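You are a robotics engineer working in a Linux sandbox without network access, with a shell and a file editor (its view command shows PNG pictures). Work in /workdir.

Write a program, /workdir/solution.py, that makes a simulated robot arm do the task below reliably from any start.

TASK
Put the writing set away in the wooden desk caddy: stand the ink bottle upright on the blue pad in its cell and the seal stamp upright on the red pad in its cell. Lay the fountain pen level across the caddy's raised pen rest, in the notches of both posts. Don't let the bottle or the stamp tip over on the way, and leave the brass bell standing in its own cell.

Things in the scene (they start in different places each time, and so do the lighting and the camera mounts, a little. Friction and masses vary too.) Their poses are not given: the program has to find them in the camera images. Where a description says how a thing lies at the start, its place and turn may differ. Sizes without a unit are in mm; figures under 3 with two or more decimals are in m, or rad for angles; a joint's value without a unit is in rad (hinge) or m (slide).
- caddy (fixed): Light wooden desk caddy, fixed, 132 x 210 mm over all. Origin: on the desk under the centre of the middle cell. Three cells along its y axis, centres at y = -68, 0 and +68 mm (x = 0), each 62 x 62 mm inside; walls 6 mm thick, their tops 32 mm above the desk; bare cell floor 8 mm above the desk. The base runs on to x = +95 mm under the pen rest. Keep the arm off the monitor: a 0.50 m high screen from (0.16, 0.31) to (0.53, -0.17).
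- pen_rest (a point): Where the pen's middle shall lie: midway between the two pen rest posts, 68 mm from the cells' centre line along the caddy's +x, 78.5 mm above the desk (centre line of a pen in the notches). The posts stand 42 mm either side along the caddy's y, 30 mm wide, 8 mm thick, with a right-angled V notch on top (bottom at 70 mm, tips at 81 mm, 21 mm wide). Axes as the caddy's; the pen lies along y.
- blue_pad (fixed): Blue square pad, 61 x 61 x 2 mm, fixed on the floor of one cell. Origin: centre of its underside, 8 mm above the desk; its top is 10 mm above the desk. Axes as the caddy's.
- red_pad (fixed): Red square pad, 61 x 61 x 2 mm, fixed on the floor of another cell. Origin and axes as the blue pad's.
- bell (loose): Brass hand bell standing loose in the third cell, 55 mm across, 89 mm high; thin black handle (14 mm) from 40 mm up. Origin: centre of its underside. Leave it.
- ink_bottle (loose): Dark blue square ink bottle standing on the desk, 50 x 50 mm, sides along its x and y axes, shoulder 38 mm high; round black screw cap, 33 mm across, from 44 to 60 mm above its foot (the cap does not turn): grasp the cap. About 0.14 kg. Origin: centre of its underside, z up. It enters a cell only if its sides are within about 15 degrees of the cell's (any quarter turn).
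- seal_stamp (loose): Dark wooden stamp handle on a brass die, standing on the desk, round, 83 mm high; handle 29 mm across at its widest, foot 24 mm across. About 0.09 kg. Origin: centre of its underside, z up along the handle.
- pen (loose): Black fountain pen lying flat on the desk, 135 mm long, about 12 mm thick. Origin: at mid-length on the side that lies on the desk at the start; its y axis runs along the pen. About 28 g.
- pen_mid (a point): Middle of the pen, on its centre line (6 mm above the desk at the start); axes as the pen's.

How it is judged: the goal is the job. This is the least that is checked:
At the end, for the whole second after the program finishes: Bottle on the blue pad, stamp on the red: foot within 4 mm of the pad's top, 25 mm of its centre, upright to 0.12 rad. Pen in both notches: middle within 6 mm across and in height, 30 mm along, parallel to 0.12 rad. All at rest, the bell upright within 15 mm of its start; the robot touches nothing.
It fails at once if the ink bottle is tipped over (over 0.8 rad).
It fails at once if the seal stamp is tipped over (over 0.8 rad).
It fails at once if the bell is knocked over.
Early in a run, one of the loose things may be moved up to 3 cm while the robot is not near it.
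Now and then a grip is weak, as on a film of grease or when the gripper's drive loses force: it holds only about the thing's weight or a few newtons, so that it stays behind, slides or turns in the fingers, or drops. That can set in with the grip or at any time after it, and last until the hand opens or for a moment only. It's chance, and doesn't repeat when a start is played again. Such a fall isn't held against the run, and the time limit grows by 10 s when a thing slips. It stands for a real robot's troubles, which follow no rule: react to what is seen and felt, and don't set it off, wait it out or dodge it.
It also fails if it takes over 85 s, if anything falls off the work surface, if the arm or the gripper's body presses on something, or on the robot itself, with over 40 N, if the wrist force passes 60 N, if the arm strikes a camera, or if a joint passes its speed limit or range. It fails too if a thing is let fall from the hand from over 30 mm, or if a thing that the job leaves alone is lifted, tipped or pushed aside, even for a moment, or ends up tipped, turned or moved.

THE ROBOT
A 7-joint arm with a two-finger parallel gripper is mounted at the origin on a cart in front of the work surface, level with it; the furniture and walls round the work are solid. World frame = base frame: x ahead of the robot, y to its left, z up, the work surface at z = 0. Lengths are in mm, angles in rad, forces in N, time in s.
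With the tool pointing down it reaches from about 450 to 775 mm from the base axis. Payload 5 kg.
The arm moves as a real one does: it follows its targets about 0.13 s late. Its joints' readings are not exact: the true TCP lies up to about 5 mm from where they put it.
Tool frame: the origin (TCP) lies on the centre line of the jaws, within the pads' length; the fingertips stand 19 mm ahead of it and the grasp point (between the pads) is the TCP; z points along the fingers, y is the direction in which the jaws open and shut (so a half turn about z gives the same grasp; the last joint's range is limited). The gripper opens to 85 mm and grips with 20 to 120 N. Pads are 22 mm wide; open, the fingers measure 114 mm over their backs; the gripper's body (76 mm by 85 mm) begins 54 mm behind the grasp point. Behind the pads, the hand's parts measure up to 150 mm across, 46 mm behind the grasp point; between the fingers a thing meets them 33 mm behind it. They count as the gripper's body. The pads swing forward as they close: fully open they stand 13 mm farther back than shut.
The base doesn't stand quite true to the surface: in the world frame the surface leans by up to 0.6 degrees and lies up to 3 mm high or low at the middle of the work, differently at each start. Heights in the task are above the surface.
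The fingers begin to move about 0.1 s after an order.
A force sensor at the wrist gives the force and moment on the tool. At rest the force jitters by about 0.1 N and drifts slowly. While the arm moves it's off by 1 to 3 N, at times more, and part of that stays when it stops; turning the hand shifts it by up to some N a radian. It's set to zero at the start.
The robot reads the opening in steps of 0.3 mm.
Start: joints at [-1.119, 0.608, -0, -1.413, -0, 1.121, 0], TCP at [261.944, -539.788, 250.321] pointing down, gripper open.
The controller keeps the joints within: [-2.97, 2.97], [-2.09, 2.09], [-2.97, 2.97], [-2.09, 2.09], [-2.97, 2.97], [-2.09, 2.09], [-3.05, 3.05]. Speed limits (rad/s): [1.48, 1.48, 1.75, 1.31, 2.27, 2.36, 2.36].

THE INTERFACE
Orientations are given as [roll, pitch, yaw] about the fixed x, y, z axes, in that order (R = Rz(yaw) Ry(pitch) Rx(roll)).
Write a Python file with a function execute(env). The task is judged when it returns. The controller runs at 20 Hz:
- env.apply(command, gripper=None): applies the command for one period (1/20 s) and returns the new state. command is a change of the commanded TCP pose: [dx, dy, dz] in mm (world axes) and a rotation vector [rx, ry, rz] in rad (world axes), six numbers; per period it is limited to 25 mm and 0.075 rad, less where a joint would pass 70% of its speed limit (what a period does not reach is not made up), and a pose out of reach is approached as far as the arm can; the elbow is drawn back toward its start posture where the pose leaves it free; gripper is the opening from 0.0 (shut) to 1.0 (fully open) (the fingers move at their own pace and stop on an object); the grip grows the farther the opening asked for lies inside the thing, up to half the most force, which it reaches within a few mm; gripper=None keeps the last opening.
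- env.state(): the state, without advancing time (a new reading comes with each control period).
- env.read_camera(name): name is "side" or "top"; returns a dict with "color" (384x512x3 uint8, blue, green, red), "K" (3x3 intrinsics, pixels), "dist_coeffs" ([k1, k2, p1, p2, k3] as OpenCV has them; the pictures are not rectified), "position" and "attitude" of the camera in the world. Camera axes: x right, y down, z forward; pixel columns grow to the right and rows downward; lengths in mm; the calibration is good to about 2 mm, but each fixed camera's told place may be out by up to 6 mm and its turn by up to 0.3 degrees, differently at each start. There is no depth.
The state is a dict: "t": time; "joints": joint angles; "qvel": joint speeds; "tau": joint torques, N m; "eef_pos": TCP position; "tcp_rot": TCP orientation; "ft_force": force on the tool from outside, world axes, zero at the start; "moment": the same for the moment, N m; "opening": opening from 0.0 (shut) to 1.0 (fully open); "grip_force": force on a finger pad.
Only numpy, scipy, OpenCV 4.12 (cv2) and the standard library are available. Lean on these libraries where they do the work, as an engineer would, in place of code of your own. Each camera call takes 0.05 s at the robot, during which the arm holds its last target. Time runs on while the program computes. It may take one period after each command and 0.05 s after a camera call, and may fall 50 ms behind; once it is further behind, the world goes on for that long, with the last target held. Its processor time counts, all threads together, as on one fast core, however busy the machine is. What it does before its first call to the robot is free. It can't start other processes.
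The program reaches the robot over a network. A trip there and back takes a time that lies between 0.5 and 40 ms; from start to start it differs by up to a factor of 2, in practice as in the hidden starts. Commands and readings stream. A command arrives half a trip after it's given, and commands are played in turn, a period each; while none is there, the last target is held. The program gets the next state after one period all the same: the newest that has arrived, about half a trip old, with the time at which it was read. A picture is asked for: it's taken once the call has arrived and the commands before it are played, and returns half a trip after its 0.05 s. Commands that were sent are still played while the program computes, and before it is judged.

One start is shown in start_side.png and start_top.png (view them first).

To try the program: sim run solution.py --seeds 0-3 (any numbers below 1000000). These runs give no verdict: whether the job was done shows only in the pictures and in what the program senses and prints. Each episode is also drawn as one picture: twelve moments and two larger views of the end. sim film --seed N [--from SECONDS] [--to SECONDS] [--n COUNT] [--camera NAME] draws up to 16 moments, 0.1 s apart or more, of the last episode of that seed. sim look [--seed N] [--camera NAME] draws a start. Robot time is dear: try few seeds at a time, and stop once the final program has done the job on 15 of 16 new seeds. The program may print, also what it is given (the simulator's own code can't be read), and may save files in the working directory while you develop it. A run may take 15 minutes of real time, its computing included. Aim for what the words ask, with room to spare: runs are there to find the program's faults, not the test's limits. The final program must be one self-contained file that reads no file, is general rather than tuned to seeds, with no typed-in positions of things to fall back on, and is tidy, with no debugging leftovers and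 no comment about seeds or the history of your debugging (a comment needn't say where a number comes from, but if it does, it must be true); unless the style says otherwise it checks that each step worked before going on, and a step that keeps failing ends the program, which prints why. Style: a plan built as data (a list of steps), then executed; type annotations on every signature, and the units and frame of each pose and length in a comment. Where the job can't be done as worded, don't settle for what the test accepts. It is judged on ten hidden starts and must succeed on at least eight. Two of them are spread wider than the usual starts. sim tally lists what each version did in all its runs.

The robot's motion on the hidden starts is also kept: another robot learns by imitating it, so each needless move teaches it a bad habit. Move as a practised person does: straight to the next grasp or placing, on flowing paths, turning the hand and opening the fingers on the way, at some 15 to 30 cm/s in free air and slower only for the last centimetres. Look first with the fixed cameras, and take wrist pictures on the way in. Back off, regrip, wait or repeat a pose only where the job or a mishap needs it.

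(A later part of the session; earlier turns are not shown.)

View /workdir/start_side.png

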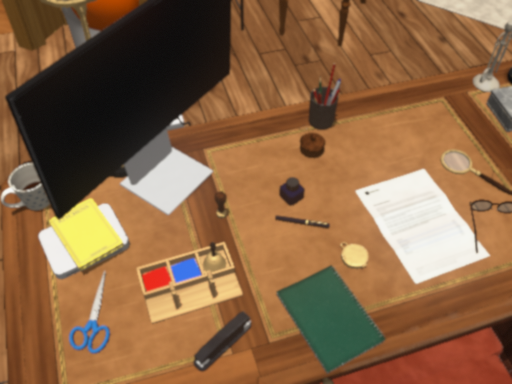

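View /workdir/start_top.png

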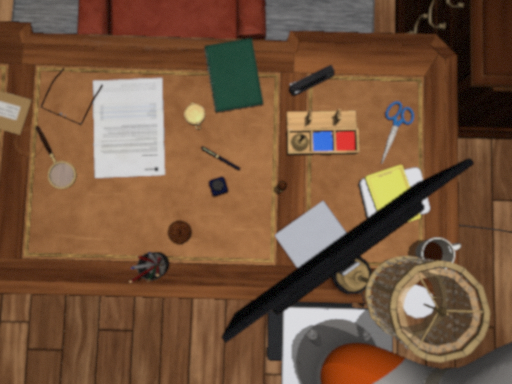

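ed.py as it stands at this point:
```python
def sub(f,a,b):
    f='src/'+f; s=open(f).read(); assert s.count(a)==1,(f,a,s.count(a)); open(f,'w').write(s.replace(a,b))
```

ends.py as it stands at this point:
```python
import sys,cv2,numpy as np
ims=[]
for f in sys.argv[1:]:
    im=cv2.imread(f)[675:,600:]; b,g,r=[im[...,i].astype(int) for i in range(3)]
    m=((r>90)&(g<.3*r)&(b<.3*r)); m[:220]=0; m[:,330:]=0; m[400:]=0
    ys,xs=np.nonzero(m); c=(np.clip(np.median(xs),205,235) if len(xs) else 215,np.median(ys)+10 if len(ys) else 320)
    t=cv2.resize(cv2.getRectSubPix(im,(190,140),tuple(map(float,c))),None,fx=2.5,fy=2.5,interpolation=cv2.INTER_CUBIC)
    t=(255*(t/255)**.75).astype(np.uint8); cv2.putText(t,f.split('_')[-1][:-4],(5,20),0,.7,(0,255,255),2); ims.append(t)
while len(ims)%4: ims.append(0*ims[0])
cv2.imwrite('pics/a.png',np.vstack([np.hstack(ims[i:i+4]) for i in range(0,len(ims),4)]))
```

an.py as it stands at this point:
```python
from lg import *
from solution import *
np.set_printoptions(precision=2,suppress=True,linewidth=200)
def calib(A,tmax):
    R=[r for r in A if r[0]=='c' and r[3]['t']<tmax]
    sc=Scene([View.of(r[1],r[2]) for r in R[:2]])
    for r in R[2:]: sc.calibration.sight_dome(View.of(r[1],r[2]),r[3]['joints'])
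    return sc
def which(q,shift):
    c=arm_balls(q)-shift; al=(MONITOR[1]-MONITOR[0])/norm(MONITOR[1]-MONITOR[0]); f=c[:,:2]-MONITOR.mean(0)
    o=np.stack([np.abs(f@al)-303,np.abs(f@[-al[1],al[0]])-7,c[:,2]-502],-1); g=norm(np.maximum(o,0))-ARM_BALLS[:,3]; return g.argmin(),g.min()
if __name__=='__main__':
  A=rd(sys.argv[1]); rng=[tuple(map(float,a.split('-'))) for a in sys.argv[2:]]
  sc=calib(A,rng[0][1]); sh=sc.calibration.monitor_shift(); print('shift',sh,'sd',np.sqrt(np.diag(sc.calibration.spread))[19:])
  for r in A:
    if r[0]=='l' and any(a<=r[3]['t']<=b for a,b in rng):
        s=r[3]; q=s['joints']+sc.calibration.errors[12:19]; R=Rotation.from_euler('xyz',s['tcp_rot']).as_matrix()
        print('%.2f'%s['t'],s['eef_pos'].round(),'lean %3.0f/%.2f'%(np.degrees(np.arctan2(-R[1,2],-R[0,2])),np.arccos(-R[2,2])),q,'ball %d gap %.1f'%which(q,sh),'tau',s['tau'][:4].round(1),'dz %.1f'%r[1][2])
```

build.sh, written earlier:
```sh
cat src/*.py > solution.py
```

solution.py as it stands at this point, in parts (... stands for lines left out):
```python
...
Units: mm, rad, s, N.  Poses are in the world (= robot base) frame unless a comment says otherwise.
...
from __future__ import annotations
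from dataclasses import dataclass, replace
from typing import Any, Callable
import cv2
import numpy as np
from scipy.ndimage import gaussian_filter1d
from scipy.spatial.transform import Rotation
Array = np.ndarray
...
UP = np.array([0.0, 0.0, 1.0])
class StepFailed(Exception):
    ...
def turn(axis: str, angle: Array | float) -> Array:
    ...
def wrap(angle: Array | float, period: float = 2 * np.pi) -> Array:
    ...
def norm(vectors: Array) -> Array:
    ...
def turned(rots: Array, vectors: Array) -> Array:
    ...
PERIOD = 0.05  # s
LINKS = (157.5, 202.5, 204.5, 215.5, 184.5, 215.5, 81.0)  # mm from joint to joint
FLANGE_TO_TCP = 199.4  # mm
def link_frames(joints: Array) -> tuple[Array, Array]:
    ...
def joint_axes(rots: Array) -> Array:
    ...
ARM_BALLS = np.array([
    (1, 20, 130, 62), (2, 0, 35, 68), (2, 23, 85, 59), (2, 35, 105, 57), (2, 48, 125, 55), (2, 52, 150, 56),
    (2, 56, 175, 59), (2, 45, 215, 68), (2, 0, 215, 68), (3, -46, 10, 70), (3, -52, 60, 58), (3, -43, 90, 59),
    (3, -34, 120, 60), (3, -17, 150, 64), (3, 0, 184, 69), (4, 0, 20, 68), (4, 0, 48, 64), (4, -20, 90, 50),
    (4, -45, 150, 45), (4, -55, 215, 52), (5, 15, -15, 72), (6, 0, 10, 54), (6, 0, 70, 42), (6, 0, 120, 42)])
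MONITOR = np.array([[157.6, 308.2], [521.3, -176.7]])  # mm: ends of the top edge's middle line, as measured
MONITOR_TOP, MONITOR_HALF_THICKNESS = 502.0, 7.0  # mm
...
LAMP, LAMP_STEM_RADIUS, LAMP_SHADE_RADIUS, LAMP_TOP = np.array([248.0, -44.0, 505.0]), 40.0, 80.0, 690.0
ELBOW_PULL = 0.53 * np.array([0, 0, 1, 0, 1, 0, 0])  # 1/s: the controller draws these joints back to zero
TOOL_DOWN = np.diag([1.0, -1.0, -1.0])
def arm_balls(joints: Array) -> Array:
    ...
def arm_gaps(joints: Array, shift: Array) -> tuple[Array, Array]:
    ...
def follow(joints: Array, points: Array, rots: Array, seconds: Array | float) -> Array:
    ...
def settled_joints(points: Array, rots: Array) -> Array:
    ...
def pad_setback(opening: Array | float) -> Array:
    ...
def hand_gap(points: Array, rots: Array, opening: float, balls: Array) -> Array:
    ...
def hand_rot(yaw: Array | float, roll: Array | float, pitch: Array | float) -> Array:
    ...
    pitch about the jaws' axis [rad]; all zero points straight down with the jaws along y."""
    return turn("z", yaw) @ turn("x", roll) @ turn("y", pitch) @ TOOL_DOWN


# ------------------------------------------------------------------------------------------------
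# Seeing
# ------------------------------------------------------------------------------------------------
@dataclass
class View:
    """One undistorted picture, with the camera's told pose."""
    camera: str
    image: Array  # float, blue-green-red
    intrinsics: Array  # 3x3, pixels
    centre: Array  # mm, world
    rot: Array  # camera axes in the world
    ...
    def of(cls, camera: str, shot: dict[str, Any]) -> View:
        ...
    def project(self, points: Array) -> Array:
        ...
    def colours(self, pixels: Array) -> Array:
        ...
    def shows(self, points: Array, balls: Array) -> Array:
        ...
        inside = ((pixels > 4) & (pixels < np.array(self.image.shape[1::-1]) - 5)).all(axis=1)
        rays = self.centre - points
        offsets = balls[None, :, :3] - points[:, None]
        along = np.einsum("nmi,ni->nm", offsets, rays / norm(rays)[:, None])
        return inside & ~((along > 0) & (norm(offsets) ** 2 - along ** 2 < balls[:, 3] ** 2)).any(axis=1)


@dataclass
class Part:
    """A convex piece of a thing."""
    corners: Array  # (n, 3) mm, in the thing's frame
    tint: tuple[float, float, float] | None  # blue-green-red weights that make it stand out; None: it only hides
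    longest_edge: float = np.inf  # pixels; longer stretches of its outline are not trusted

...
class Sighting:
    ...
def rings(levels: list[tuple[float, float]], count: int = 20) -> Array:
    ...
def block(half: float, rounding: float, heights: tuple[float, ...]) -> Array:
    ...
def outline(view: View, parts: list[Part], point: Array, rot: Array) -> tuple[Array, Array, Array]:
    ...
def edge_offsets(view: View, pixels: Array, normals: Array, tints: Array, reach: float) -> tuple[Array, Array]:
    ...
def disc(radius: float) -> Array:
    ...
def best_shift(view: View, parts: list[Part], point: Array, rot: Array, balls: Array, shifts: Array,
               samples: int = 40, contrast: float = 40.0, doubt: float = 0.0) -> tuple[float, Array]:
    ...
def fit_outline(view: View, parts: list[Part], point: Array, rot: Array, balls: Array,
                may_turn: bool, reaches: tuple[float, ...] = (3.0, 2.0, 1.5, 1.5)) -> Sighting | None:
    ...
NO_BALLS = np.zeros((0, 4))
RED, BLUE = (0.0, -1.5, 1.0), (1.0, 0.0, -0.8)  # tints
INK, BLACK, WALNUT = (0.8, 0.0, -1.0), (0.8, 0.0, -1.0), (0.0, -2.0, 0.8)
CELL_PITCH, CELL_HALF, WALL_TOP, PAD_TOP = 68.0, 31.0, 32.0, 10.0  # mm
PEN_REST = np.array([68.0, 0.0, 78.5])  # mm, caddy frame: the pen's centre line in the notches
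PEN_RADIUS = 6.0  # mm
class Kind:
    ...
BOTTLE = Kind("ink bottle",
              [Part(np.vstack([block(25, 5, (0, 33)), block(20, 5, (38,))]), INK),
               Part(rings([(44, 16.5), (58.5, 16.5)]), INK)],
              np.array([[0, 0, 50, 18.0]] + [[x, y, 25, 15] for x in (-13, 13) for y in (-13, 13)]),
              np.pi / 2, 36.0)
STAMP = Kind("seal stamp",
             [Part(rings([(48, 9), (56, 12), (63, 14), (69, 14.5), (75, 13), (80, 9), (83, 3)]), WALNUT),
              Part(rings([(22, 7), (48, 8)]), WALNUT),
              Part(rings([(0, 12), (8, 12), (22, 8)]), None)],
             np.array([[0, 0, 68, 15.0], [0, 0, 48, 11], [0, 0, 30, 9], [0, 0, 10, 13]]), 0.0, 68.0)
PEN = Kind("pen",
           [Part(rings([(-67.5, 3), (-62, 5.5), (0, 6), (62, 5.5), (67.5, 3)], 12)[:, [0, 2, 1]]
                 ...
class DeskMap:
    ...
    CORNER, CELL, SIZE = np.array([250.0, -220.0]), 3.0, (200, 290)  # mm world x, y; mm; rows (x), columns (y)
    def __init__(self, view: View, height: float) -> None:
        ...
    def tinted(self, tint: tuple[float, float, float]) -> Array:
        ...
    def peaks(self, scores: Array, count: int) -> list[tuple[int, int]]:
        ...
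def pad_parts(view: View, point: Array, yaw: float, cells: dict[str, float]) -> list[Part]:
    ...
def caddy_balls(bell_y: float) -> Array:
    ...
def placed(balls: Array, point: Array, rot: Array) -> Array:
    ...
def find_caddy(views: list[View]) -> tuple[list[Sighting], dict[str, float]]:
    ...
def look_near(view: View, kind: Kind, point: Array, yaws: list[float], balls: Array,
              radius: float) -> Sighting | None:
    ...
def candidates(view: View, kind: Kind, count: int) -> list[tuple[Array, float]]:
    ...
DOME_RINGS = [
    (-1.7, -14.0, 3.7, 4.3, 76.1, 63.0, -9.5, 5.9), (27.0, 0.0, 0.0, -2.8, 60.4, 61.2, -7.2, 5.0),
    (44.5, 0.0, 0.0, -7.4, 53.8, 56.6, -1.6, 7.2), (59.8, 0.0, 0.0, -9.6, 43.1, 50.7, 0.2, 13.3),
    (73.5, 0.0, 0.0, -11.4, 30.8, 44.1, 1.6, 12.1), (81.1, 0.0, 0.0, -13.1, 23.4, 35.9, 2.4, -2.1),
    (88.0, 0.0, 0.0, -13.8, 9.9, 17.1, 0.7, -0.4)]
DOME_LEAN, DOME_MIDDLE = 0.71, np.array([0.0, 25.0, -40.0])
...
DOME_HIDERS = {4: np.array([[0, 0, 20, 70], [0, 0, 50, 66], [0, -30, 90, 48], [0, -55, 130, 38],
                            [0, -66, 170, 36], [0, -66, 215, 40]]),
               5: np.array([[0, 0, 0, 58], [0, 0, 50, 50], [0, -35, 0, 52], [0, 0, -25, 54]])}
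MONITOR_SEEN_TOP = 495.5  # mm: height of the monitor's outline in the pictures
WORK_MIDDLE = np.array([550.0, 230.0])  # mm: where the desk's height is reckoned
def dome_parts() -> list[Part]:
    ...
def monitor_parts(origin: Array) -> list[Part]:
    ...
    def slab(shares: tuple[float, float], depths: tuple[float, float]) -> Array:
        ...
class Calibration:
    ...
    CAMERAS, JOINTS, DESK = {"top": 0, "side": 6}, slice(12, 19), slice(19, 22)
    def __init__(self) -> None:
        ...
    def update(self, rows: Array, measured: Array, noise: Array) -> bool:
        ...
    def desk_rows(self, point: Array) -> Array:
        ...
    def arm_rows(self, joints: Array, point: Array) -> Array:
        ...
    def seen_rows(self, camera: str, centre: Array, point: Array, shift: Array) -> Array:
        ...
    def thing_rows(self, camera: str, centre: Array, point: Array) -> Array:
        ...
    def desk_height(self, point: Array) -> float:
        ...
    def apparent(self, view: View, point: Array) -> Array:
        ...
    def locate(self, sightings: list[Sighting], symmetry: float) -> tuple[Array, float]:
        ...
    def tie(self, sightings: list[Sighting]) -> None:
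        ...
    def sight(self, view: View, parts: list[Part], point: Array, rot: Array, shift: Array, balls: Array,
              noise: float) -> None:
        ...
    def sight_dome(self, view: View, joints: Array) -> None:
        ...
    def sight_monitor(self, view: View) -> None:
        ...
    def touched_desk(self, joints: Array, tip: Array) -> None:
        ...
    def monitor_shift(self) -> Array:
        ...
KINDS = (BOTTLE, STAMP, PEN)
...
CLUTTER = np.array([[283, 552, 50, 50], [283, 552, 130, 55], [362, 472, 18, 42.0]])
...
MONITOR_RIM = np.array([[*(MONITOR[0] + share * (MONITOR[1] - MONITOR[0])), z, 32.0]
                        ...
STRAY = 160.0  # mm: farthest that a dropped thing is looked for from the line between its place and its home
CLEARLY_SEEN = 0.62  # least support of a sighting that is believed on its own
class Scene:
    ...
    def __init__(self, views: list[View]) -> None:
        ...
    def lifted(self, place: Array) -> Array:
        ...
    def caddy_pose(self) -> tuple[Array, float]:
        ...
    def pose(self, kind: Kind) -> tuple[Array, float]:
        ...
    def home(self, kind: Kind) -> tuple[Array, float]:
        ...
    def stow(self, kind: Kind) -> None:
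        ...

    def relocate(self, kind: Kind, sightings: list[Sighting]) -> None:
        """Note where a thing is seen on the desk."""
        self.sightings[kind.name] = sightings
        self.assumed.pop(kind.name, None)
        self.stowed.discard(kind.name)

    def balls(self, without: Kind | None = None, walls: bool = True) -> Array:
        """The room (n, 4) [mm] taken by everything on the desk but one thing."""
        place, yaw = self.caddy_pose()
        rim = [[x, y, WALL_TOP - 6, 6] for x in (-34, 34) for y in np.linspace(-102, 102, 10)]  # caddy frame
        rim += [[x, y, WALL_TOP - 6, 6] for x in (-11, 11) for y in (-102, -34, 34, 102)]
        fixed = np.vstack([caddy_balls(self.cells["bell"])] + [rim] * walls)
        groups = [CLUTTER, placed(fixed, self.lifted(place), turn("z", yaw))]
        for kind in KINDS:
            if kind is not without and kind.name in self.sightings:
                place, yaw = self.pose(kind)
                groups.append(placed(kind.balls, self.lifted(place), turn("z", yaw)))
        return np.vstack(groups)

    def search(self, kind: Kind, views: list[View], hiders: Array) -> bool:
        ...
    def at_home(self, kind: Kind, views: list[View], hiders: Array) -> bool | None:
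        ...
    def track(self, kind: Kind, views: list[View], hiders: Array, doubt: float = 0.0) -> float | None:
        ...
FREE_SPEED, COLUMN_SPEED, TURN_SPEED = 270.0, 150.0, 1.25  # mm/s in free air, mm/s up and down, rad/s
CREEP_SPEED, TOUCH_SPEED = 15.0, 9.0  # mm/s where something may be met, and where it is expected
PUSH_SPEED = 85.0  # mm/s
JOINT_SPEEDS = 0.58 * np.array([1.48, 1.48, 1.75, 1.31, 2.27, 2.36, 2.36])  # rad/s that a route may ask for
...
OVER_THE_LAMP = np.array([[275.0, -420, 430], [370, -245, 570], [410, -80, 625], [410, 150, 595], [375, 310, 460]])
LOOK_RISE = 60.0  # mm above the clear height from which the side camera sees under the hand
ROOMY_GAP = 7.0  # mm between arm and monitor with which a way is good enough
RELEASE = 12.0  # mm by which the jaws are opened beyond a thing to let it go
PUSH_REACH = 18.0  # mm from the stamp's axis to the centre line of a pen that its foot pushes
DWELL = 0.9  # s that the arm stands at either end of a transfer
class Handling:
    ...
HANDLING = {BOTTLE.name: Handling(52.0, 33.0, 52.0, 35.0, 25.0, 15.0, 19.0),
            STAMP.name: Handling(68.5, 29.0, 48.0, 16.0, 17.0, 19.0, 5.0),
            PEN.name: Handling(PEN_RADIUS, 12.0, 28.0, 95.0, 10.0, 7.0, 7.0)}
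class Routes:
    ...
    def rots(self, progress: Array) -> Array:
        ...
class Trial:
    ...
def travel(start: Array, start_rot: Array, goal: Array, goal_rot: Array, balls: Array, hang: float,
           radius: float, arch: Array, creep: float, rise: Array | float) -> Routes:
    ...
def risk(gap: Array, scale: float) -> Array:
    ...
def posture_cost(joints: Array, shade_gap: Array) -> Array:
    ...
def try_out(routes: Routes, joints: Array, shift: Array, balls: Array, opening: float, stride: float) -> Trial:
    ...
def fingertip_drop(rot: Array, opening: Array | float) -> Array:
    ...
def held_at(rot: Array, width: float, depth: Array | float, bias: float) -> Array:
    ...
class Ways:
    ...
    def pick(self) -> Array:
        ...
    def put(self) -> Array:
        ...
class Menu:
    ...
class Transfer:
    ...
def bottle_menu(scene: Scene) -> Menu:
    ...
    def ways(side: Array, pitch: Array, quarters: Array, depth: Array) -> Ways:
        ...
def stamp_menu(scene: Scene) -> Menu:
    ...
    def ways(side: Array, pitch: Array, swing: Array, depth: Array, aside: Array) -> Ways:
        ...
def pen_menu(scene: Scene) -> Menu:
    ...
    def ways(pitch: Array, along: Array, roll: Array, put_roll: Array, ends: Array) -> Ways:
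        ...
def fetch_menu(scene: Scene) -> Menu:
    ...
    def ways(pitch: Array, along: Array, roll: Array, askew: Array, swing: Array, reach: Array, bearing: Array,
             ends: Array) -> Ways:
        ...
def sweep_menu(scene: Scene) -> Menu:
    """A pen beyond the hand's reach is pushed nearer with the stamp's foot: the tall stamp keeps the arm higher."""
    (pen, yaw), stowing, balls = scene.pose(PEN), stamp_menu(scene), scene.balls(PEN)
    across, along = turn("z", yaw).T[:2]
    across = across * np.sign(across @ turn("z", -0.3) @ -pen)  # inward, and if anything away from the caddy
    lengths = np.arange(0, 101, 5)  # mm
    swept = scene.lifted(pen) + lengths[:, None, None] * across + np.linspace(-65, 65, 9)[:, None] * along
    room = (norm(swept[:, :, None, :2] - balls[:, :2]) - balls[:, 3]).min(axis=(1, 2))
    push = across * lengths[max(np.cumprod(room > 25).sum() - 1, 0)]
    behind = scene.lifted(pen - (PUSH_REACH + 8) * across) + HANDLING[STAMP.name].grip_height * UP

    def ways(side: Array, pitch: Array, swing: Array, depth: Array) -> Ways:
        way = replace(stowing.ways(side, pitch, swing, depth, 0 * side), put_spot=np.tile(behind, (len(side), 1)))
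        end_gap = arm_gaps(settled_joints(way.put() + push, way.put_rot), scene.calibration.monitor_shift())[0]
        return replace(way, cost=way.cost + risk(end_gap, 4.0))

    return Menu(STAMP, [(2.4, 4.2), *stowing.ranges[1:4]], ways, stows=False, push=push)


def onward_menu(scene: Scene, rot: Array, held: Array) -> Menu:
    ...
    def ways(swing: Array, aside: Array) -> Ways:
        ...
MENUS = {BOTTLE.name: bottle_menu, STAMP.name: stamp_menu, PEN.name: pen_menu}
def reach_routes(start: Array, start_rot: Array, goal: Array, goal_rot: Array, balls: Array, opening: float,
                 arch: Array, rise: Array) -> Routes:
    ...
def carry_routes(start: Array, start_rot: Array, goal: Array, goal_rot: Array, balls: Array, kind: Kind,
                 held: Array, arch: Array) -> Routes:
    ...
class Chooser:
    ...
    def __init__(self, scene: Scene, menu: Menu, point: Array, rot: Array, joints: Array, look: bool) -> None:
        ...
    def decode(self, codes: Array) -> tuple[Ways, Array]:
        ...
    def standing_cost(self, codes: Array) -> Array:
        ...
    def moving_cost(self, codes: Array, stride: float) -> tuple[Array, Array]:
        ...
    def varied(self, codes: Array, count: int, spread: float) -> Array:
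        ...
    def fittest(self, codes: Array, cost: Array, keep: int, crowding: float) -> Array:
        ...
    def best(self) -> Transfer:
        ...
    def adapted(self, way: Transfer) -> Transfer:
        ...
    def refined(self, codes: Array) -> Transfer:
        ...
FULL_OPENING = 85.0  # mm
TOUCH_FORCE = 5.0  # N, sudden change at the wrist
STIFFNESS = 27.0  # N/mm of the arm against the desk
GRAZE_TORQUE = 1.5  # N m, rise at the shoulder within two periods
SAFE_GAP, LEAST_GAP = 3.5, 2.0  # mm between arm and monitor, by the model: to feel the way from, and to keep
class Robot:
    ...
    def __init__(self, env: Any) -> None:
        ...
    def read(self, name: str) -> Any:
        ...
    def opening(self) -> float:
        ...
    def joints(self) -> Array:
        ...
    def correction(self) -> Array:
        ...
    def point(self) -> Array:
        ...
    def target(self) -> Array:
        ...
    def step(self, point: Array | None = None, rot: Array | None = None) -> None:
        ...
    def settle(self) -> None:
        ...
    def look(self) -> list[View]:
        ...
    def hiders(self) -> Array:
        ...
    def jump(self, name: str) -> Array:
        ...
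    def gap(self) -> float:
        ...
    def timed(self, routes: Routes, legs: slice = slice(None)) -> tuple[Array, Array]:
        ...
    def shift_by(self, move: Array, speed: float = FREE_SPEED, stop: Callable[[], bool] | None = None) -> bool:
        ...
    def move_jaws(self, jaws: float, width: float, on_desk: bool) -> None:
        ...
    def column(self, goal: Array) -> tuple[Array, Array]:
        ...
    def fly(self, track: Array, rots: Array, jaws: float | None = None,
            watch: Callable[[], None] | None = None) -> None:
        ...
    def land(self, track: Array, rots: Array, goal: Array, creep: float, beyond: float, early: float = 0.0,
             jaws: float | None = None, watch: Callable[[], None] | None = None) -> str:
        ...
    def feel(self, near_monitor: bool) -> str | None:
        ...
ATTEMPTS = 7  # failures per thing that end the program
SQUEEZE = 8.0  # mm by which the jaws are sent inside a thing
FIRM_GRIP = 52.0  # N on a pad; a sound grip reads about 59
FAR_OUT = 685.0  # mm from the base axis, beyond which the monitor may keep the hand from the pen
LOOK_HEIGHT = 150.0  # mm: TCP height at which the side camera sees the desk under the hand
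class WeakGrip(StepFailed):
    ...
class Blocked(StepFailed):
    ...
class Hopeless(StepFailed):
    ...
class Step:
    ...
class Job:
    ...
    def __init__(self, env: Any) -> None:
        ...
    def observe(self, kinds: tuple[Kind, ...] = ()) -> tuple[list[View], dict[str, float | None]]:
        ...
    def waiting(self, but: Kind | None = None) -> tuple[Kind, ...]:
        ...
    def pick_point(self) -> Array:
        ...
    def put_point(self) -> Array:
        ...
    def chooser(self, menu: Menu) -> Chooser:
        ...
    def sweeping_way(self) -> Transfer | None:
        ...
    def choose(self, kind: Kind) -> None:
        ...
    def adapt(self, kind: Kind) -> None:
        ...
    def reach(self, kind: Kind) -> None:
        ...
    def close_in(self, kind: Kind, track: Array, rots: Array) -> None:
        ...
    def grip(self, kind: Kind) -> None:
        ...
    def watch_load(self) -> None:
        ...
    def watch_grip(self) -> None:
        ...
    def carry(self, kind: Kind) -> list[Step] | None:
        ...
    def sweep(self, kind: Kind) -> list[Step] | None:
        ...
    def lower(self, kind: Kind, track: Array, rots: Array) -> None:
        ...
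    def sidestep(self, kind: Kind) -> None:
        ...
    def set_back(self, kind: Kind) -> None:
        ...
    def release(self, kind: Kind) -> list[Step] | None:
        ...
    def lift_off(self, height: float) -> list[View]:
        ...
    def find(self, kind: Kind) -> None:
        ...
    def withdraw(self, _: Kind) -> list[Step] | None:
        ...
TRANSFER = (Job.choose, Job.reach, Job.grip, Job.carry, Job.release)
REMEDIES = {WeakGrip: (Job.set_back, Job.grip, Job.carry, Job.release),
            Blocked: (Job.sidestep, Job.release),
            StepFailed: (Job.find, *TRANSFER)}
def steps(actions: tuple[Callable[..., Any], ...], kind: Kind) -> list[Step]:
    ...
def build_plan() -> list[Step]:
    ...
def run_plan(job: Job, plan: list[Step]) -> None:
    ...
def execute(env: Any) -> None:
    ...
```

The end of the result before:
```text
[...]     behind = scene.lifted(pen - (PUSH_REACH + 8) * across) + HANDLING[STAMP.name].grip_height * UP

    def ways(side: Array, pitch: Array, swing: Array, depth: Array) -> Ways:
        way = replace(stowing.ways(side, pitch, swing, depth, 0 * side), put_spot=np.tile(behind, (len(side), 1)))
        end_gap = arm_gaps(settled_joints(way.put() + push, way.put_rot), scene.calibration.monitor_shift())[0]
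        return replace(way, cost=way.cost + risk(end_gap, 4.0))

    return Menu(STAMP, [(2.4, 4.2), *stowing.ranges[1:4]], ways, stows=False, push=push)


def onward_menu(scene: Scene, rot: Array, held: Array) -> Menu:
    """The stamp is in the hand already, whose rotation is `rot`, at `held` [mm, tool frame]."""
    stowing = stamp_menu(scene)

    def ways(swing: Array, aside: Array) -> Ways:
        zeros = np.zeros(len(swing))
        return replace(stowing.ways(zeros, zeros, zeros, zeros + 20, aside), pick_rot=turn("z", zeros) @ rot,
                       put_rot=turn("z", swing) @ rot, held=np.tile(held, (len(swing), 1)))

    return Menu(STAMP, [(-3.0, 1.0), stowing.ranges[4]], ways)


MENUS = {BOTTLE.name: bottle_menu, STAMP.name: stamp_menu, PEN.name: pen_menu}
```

```bash
cd /workdir && python3 - <<'E'
from ed import sub
sub('f_scene.py','''    def balls(self, without: Kind | None = None, walls: bool = True) -> Array:
        """The room (n, 4) [mm] taken by everything on the desk but one thing."""''','''    def balls(self, *without: Kind, walls: bool = True) -> Array:
        """The room (n, 4) [mm] taken by everything on the desk but those things."""''')
sub('f_scene.py','if kind is not without and','if kind not in without and')
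sub('f_scene.py','''        fixed = np.vstack(''','''        rim += [[x, y, 2, 6] for x in (55, 72, 89) for y in (-99, 99)] + [[89, y, 2, 6] for y in (-60, -20, 20, 60)]
        fixed = np.vstack(''')
sub('g_plan.py','stamp_menu(scene), scene.balls(PEN)','stamp_menu(scene), scene.balls(PEN, STAMP)')
sub('d_things.py','''@dataclass
class Kind:''','''@dataclass(eq=False)
class Kind:''')
E
sh build.sh; awk 'length>120' solution.py; grep -n "balls(" solution.py | grep -v "def \|arm_balls\|caddy_balls"; sim run dev.py --seeds 209,212 2>&1 | tail -50
```

```text
774:        hiders = np.vstack([hiders, self.balls(kind, walls=False)[len(CLUTTER):]])
1036:    (place, yaw), handling, balls = scene.pose(PEN), HANDLING[PEN.name], scene.balls(PEN)
1059:    (pen, yaw), stowing, balls = scene.pose(PEN), stamp_menu(scene), scene.balls(PEN, STAMP)
1114:        self.everything, self.others = scene.balls(), scene.balls(menu.kind)
1496:                                  self.scene.balls(), way.opening, *heights[:, None])
1558:                              self.scene.balls(kind), kind, way.held[None], way.heights[2:3])
seed 209: ran (39.2 s, 1.95 s of it while the program computed)
  peaks (forces smoothed over 0.04 s; joint_speed as a share of its limit): {'wrist_N': 23.86, 'joint_speed': 0.48}
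  printed:
    log r99221
      0.0 ink bottle cost 28.3 gaps 7 7 4 pick  86/0.45 put  46/0.45 h [15. 77. 15. 19.] [330. 292.] [545.  19.]
            track ink bottle 26.7
      6.6 ink bottle cost 19.2 gaps 7 11 5 pick  92/0.44 put  51/0.44 h [15.  3. 15. 13.] [335. 319.] [544.  21.]
      8.0   reach    gap 11.6/11.8 F 4 open 52.0 grip 0 q6 1.04
     12.3   carry    gap 2.1/2.1 F 12 open 30.2 grip 58 q6 1.03 cramped 9.9 
     12.6 seal stamp cost 8.4 gaps 18 25 13 pick -175/0.28 put  73/0.28 h [15.  0. 17.  0.] [449. 443.] [546.  88.]
     15.7   reach    gap 2.0/26.4 F 3 open 47.9 grip 0 q6 0.60
     20.0   carry    gap 14.3/14.3 F 30 open 26.0 grip 9 q6 0.57 touched 3.1 [-2.2  0.8 20.3]
     20.3 FETCH cost 22.7 gaps 12 3 14 pick -174/0.32 put 163/0.32 h [15. 63. 40.  0.] [676. 212.] [614.  86.]
     24.6   reach    gap 4.0/4.3 F 15 open 28.7 grip 0 q6 0.37 touched 2.2 [-1.9 -0.7  7.2] desk 1.4
     28.1   carry    gap 3.2/14.7 F 20 open 8.6 grip 58 q6 0.37 touched 0.5 [-2.   0.1  7.8]
     28.4 pen cost 6.4 gaps 14 12 18 pick 139/0.39 put 125/0.46 h [18. 60. 21.  0.] [523. 288.] [614.  85.]
            track pen 5.6
     31.7 pen cost 4.1 gaps 15 14 18 pick 143/0.38 put 125/0.46 h [15.  0. 15.  0.] [527. 289.] [614.  85.]
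     33.2   reach    gap 14.3/15.4 F 13 open 28.1 grip 0 q6 0.43 touched 0.2 [-1.1 -0.3  5.4] desk 0.3
     36.7   carry    gap 14.4/18.0 F 7 open 9.2 grip 58 q6 0.60 touched 1.8 [ 2.6 -0.4  5.3]
     37.8   withdraw gap 17.1/20.3 F 2 open 23.9 grip 0 q6 0.65 True None True
seed 212: ran (36.11 s, 1.63 s of it while the program computed)
  peaks (forces smoothed over 0.04 s; joint_speed as a share of its limit): {'wrist_N': 30.43, 'joint_speed': 0.42}
  printed:
    log r108794
      0.0 ink bottle cost 11.3 gaps 21 29 11 pick 113/0.36 put  89/0.36 h [78. 91. 19.  0.] [397. 380.] [582.  40.]
            track ink bottle None
            track pen 17.8
      6.4 ink bottle cost 6.3 gaps 21 27 12 pick 117/0.38 put  91/0.38 h [15.  1. 19.  0.] [394. 383.] [581.  42.]
      7.8   reach    gap 28.6/28.6 F 3 open 52.0 grip 0 q6 0.96
     12.9   carry    gap 11.3/11.3 F 17 open 30.4 grip 58 q6 0.86 touched 0.2 [-1.3 -0.1  6.9]
     13.2 seal stamp cost 6.1 gaps 20 29 21 pick 116/0.38 put  95/0.38 h [15.  2. 28.  0.] [470. 335.] [560. 106.]
     15.5   reach    gap 10.3/31.6 F 2 open 47.9 grip 0 q6 0.86
     19.2   carry    gap 22.0/22.2 F 16 open 26.0 grip 58 q6 0.88 touched -0.1 [-1.1 -0.2  6.7]
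            track pen None
     19.5 FETCH cost 8.2 gaps 16 15 20 pick 117/0.16 put 157/0.16 h [20.  1. 16.  0.] [479. 224.] [645.  62.]
     22.8   reach    gap 12.0/12.5 F 16 open 57.6 grip 0 q6 0.65 touched -4.0 [-0.6 -0.4  7. ] desk -0.1
     25.6   carry    gap 14.7/20.1 F 37 open 9.5 grip 59 q6 0.57 touched 0.6 [-6.1 -2.4 24.7]
     25.9 pen cost 6.1 gaps 18 13 17 pick 147/0.35 put 133/0.37 h [50. 60. 15.  0.] [514. 294.] [645.  62.]
            track pen 5.6
     27.1 pen cost 5.3 gaps 14 12 18 pick 150/0.36 put 132/0.38 h [15.  0. 15.  0.] [520. 292.] [645.  62.]
     28.8   reach    gap 12.4/12.9 F 15 open 28.1 grip 0 q6 0.50 touched -1.2 [-1.7 -0.4  7.4] desk -0.8
     29.4   carry    gap 12.7/12.7 F 6 open 9.8 grip 50 q6 0.50
    Trying again: the grip on the pen went weak.
     30.1   set_back gap 11.6/12.1 F 18 open 28.1 grip 0 q6 0.49 touched -0.4 [-2.  -0.3  9.1] desk -0.5
     33.6   carry    gap 12.0/17.2 F 21 open 9.5 grip 59 q6 0.49 touched -0.1 [-3.9  1.  11.5]
     34.7   withdraw gap 16.8/24.2 F 2 open 23.9 grip 0 q6 0.62 True None True
seed 209 drawn, picture: /workdir/pics/film_92_209.png
seed 212 drawn, picture: /workdir/pics/film_92_212.png
2 run
```

```bash
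cd /workdir && cat > chk.py <<'E'
import ast,re
src=open('solution.py').read(); t=ast.parse(src)
for n in ast.walk(t):
    if isinstance(n,ast.FunctionDef):
        if n.returns is None: print('no return',n.name)
        for a in n.args.args+n.args.kwonlyargs+[x for x in (n.args.vararg,) if x]:
            if a.annotation is None and a.arg not in('self','cls'): print('no ann',n.name,a.arg)
        if len(re.findall(r'\b'+n.name+r'\b',src))<2 and n.name not in('execute','__init__'): print('unused',n.name)
for name in set(re.findall(r'\b[A-Z][A-Z_]{2,}\b',src)):
    if len(re.findall(r'\b'+name+r'\b',src))<2: print('const',name)
print(max(map(len,src.splitlines())),len(src.splitlines()),[l for l in src.splitlines() if re.search('seed|debug|open\(',l,re.I)])
E
python3 chk.py; sim run solution.py --seeds 300-307 2>&1 | tail -70
```

```text
const MORPH_ELLIPSE
const INTER_LINEAR
const BORDER_REPLICATE
120 1715 []
seed 300: ran (30.75 s, 0.82 s of it while the program computed)
  peaks (forces smoothed over 0.04 s; joint_speed as a share of its limit): {'wrist_N': 10.59, 'joint_speed': 0.43}
seed 301: ran (35.89 s, 1.47 s of it while the program computed)
  peaks (forces smoothed over 0.04 s; joint_speed as a share of its limit): {'wrist_N': 16.69, 'joint_speed': 0.41}
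seed 302: ran (29.64 s, 1.23 s of it while the program computed)
  peaks (forces smoothed over 0.04 s; joint_speed as a share of its limit): {'wrist_N': 21.07, 'joint_speed': 0.43}
seed 303: ran (39.18 s, 1.52 s of it while the program computed)
  peaks (forces smoothed over 0.04 s; joint_speed as a share of its limit): {'wrist_N': 23.7, 'joint_speed': 0.53}
  printed:
    Trying again: the grip on the seal stamp went weak.
seed 304: ran (29.62 s, 0.81 s of it while the program computed)
  peaks (forces smoothed over 0.04 s; joint_speed as a share of its limit): {'wrist_N': 17.77, 'joint_speed': 0.52}
seed 305: ran (27.78 s, 0.84 s of it while the program computed)
  peaks (forces smoothed over 0.04 s; joint_speed as a share of its limit): {'wrist_N': 15.49, 'joint_speed': 0.45}
seed 306: ran (28.69 s, 1.08 s of it while the program computed)
  peaks (forces smoothed over 0.04 s; joint_speed as a share of its limit): {'wrist_N': 20.59, 'joint_speed': 0.54}
  printed:
    The pen was put down in its place, but the cameras do not show it there.
seed 307: ran (29.52 s, 0.96 s of it while the program computed)
  peaks (forces smoothed over 0.04 s; joint_speed as a share of its limit): {'wrist_N': 16.57, 'joint_speed': 0.37}
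seed 300 drawn, picture: /workdir/pics/film_100_300.png
seed 301 drawn, picture: /workdir/pics/film_100_301.png
seed 302 drawn, picture: /workdir/pics/film_100_302.png
seed 303 drawn, picture: /workdir/pics/film_100_303.png
seed 304 drawn, picture: /workdir/pics/film_100_304.png
seed 305 drawn, picture: /workdir/pics/film_100_305.png
seed 306 drawn, picture: /workdir/pics/film_100_306.png
seed 307 drawn, picture: /workdir/pics/film_100_307.png
8 run
/workdir/chk.py:11: SyntaxWarning: invalid escape sequence '\('
  print(max(map(len,src.splitlines())),len(src.splitlines()),[l for l in src.splitlines() if re.search('seed|debug|open\(',l,re.I)])
```

```bash
cd /workdir && python3 ends.py pics/film_100_30?.png pics/film_92_209.png pics/film_92_212.png
```

View /workdir/pics/a.png

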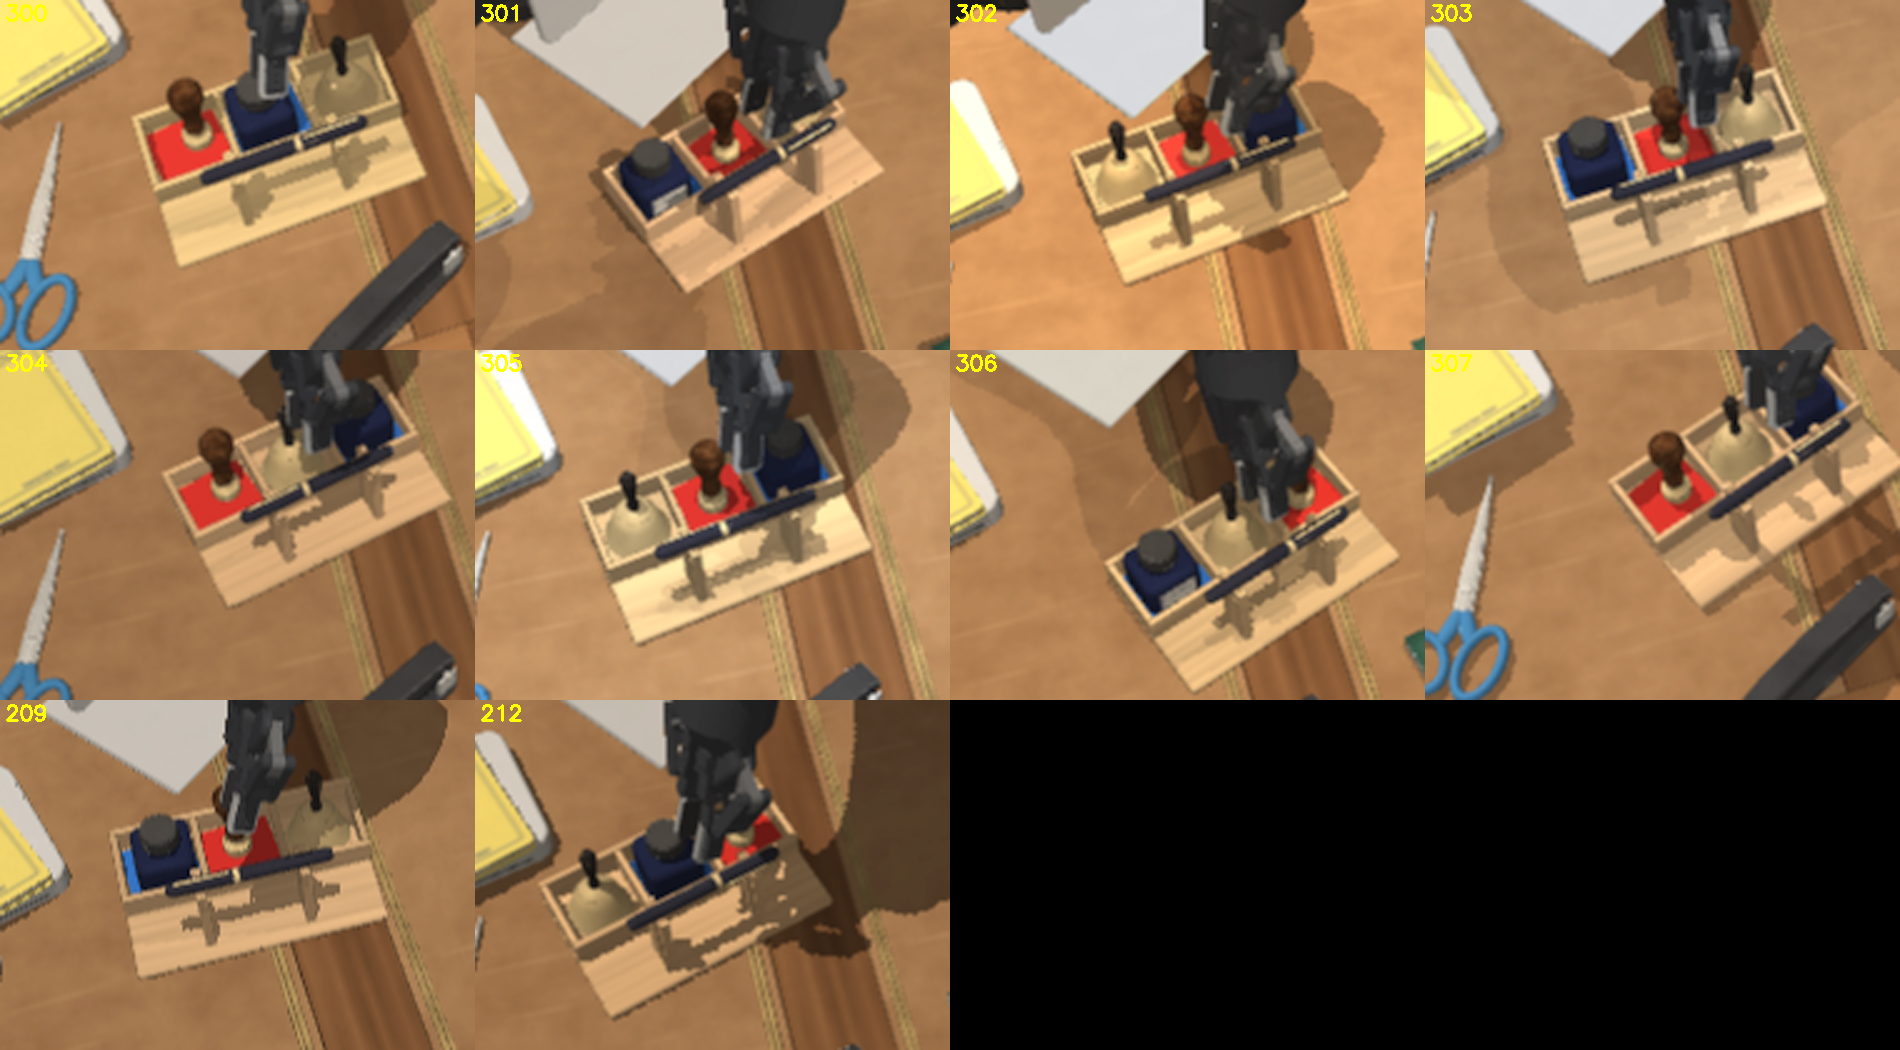

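```bash
cd /workdir && sim run solution.py --seeds 308-315 2>&1 | tail -70; python3 ends.py $(ls -t pics/film_*_3{08,09,1?}.png | head -8 | sort); sim tally | tail -8
```

View /workdir/pics/a.png

```text
seed 308: ran (31.87 s, 0.89 s of it while the program computed)
  peaks (forces smoothed over 0.04 s; joint_speed as a share of its limit): {'wrist_N': 19.6, 'joint_speed': 0.52}
  printed:
    The seal stamp was put down in its place, but the cameras do not show it there.
seed 309: ran (28.94 s, 0.81 s of it while the program computed)
  peaks (forces smoothed over 0.04 s; joint_speed as a share of its limit): {'wrist_N': 18.9, 'joint_speed': 0.43}
seed 310: ran (30.61 s, 0.87 s of it while the program computed)
  peaks (forces smoothed over 0.04 s; joint_speed as a share of its limit): {'wrist_N': 17.44, 'joint_speed': 0.51}
seed 311: ran (31.08 s, 0.86 s of it while the program computed)
  peaks (forces smoothed over 0.04 s; joint_speed as a share of its limit): {'wrist_N': 20.14, 'joint_speed': 0.42}
  printed:
    Trying again: the grip on the pen went weak.
    The seal stamp was put down in its place, but the cameras do not show it there.
seed 312: ran (28.67 s, 0.83 s of it while the program computed)
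  peaks (forces smoothed over 0.04 s; joint_speed as a share of its limit): {'wrist_N': 12.92, 'joint_speed': 0.44}
seed 313: ran (31.23 s, 1.04 s of it while the program computed)
  peaks (forces smoothed over 0.04 s; joint_speed as a share of its limit): {'wrist_N': 15.44, 'joint_speed': 0.45}
seed 314: ran (35.41 s, 1.25 s of it while the program computed)
  peaks (forces smoothed over 0.04 s; joint_speed as a share of its limit): {'wrist_N': 17.46, 'joint_speed': 0.53}
seed 315: ran (29.72 s, 0.82 s of it while the program computed)
  peaks (forces smoothed over 0.04 s; joint_speed as a share of its limit): {'wrist_N': 22.16, 'joint_speed': 0.35}
seed 308 drawn, picture: /workdir/pics/film_108_308.png
seed 309 drawn, picture: /workdir/pics/film_108_309.png
seed 310 drawn, picture: /workdir/pics/film_108_310.png
seed 311 drawn, picture: /workdir/pics/film_108_311.png
seed 312 drawn, picture: /workdir/pics/film_108_312.png
seed 313 drawn, picture: /workdir/pics/film_108_313.png
seed 314 drawn, picture: /workdir/pics/film_108_314.png
seed 315 drawn, picture: /workdir/pics/film_108_315.png
8 run
version 16, dev.py: 8 runs, on seeds 5-6,10-13,15-16; peak wrist force 25 N, highest fall 1 mm, largest shift of a thing to be left alone 0 mm
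version 17, inj.py: 3 runs, on seeds 14-15,17; peak wrist force 25 N, highest fall 4 mm, largest shift of a thing to be left alone 0 mm
version 18, dev.py: 8 runs, on seeds 100-107; peak wrist force 28 N, highest fall 3 mm, largest shift of a thing to be left alone 0 mm
version 19, solution.py: 16 runs, on seeds 200-215; peak wrist force 31 N, highest fall 4 mm, largest shift of a thing to be left alone 0 mm
version 20, dev.py: 3 runs, on seeds 209-210,212; peak wrist force 24 N, highest fall 2 mm, largest shift of a thing to be left alone 0 mm
version 21, dev.py: 5 runs, on seeds 14-15,209-210,212; peak wrist force 22 N, highest fall 2 mm, largest shift of a thing to be left alone 0 mm
version 22, dev.py: 2 runs, on seeds 209,212; peak wrist force 30 N, highest fall 5 mm, largest shift of a thing to be left alone 0 mm
version 23, solution.py as it stands: 16 runs, on seeds 300-315; peak wrist force 24 N, highest fall 0 mm, largest shift of a thing to be left alone 0 mm
```

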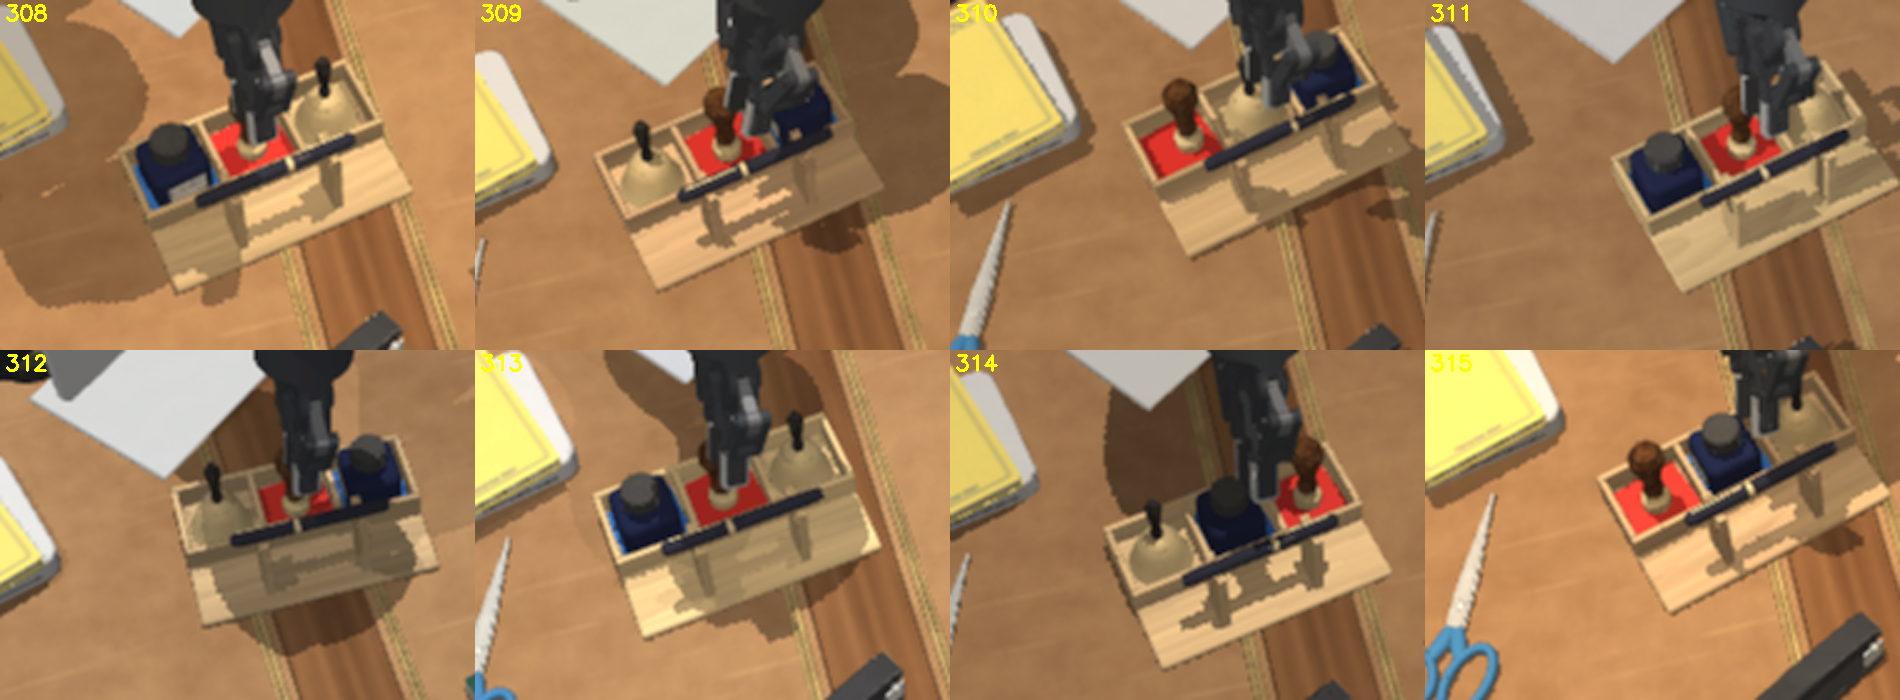

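```bash
cd /workdir && sim film --seed 308 --from 20 --to 28 --n 4 --camera side && python3 -c "
import cv2,glob,os
f=max(glob.glob('pics/part_*_308.png'),key=os.path.getmtime); im=cv2.imread(f); print(im.shape); cv2.imwrite('pics/b.png',cv2.resize(im,None,fx=1.6,fy=1.6,interpolation=cv2.INTER_CUBIC))"
cat > x30.py <<'E'
from an import *
for n in ('r119692','r92126','r68960','r99221','r108794'):
    A=rd(n); t=[r[2] for r in A if r[0]=='m' and r[1]=='choose'][1]
    C=[r for r in A if r[0]=='c']; st=[r[3] for r in A if r[0]=='l' and r[3]['t']<=t][-1]
    class E:
        def state(s): return st
        def read_camera(s,name): return C[name=='side'][2]
    j=Job(E()); j.scene=calib(A,t); j.robot.calibration=j.scene.calibration
    for K in (STAMP,PEN): j.scene.search(K,[View.of(r[1],r[2]) for r in C[2:4]],NO_BALLS); j.confirmed.add(K.name)
    j.scene.stow(BOTTLE); j.choose(STAMP); T=j.transfer; print(n,j.scene.pose(PEN)[0].round(),T.stows,T.push,np.round(T.gaps))
E
OMP_NUM_THREADS=1 timeout 200 python3 x30.py; cat src/*.py | cmp - solution.py && echo same
```

View /workdir/pics/b.png

```text
picture: /workdir/pics/part_3_308.png
(900, 1200, 3)
r119692 [671. 256.   0.] False [-92.55 -37.87  -0.  ] [19. 29.  5.]
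r92126 [650. 271.   0.] True None [22. 23. 22.]
r68960 [575. 427.   0.] False [-86.65 -49.93  -0.  ] [25. 26. 13.]
r99221 [677. 212.   0.] True None [14. 21. 16.]
r108794 [479. 224.   0.] True None [19. 21. 22.]
same
```

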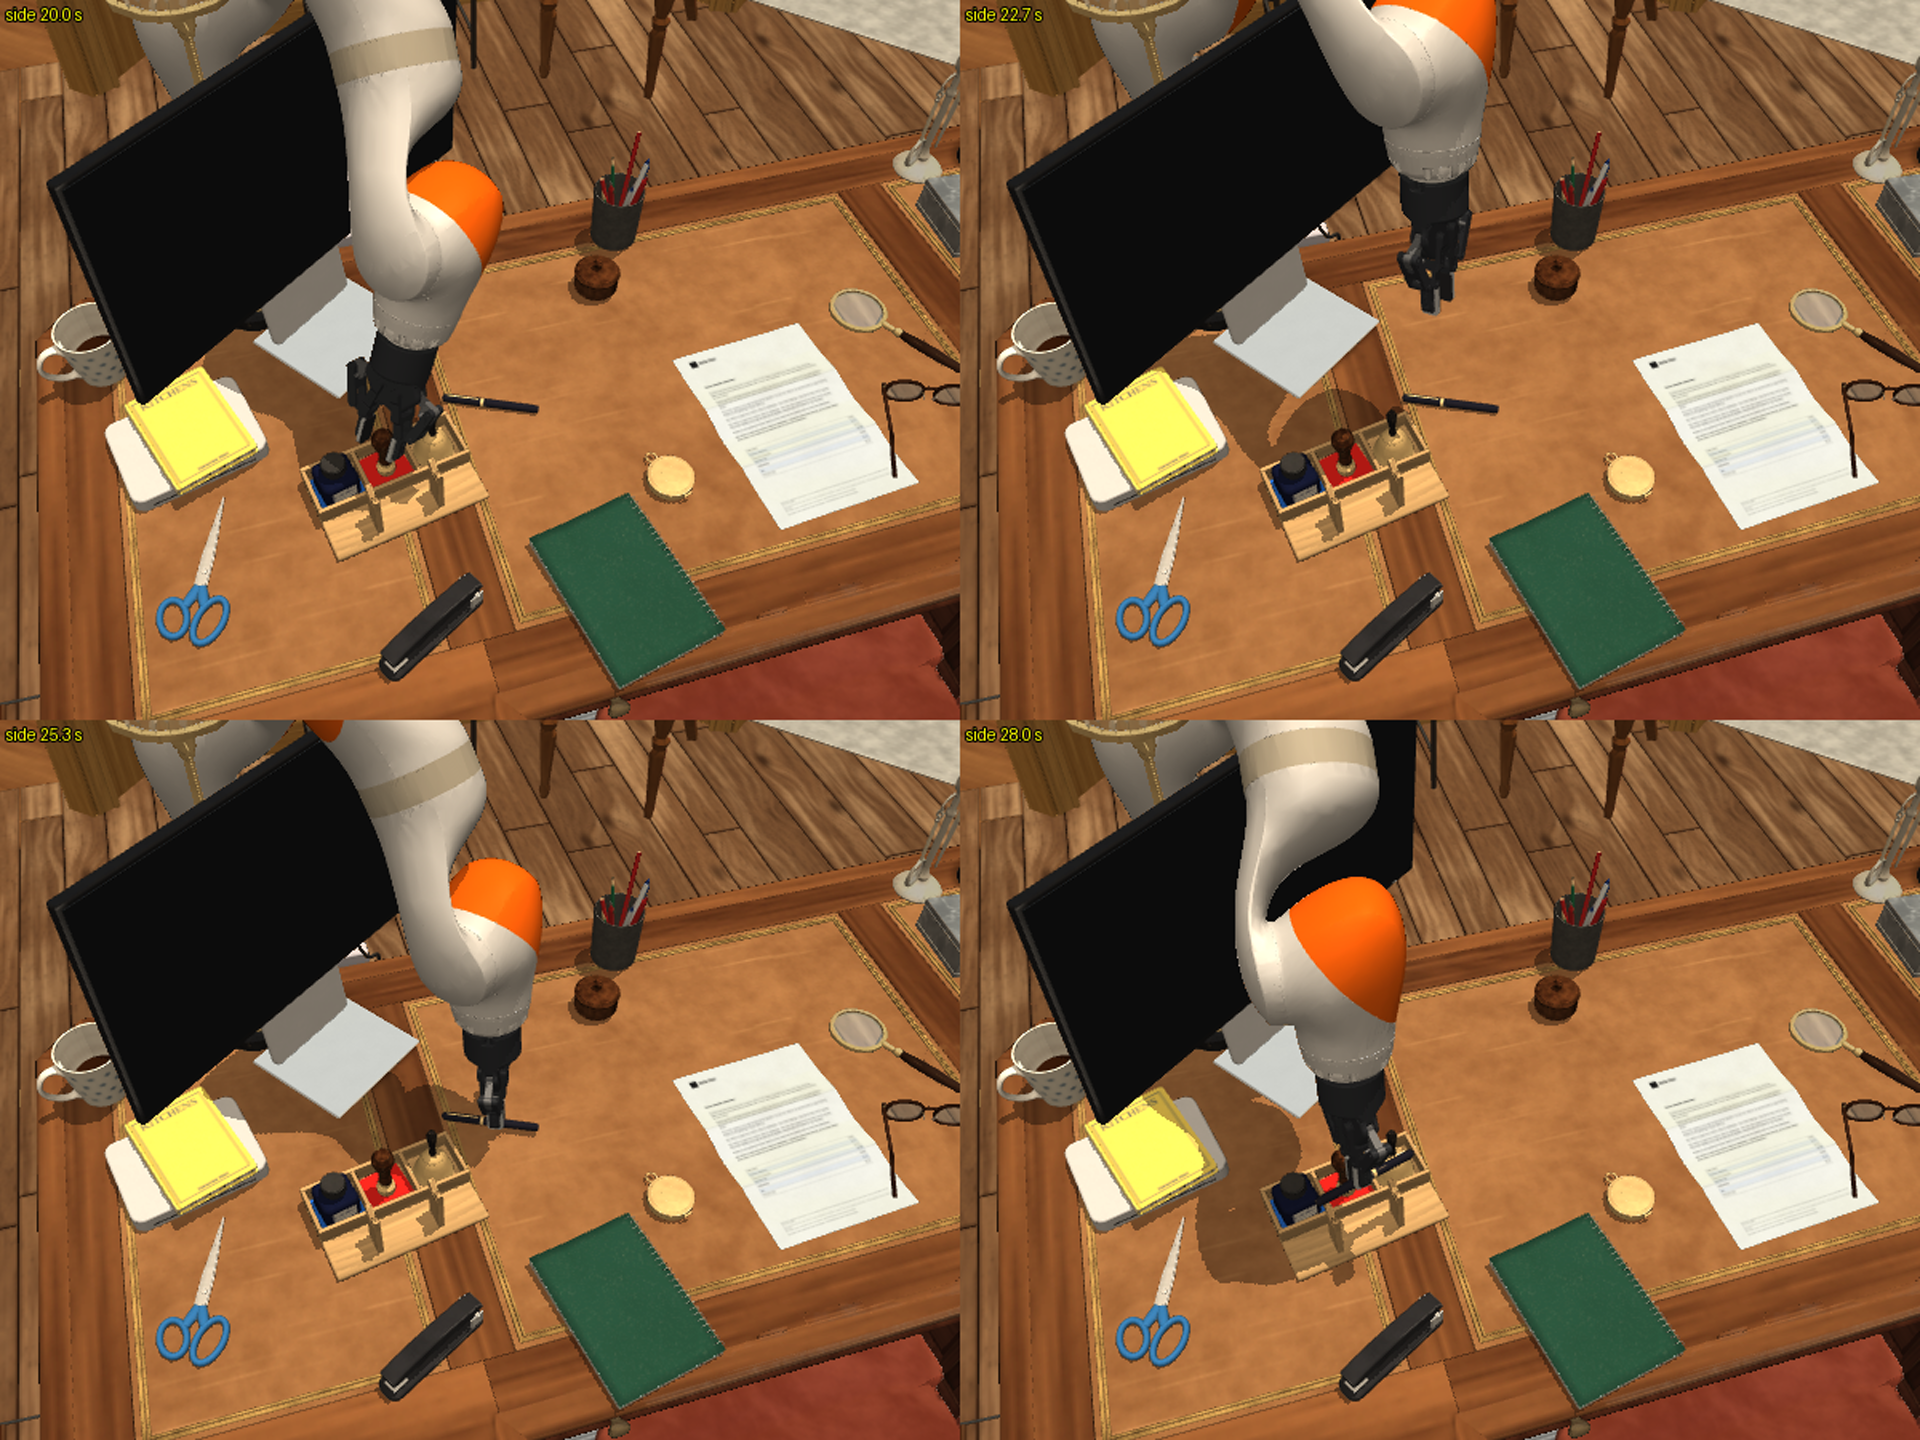

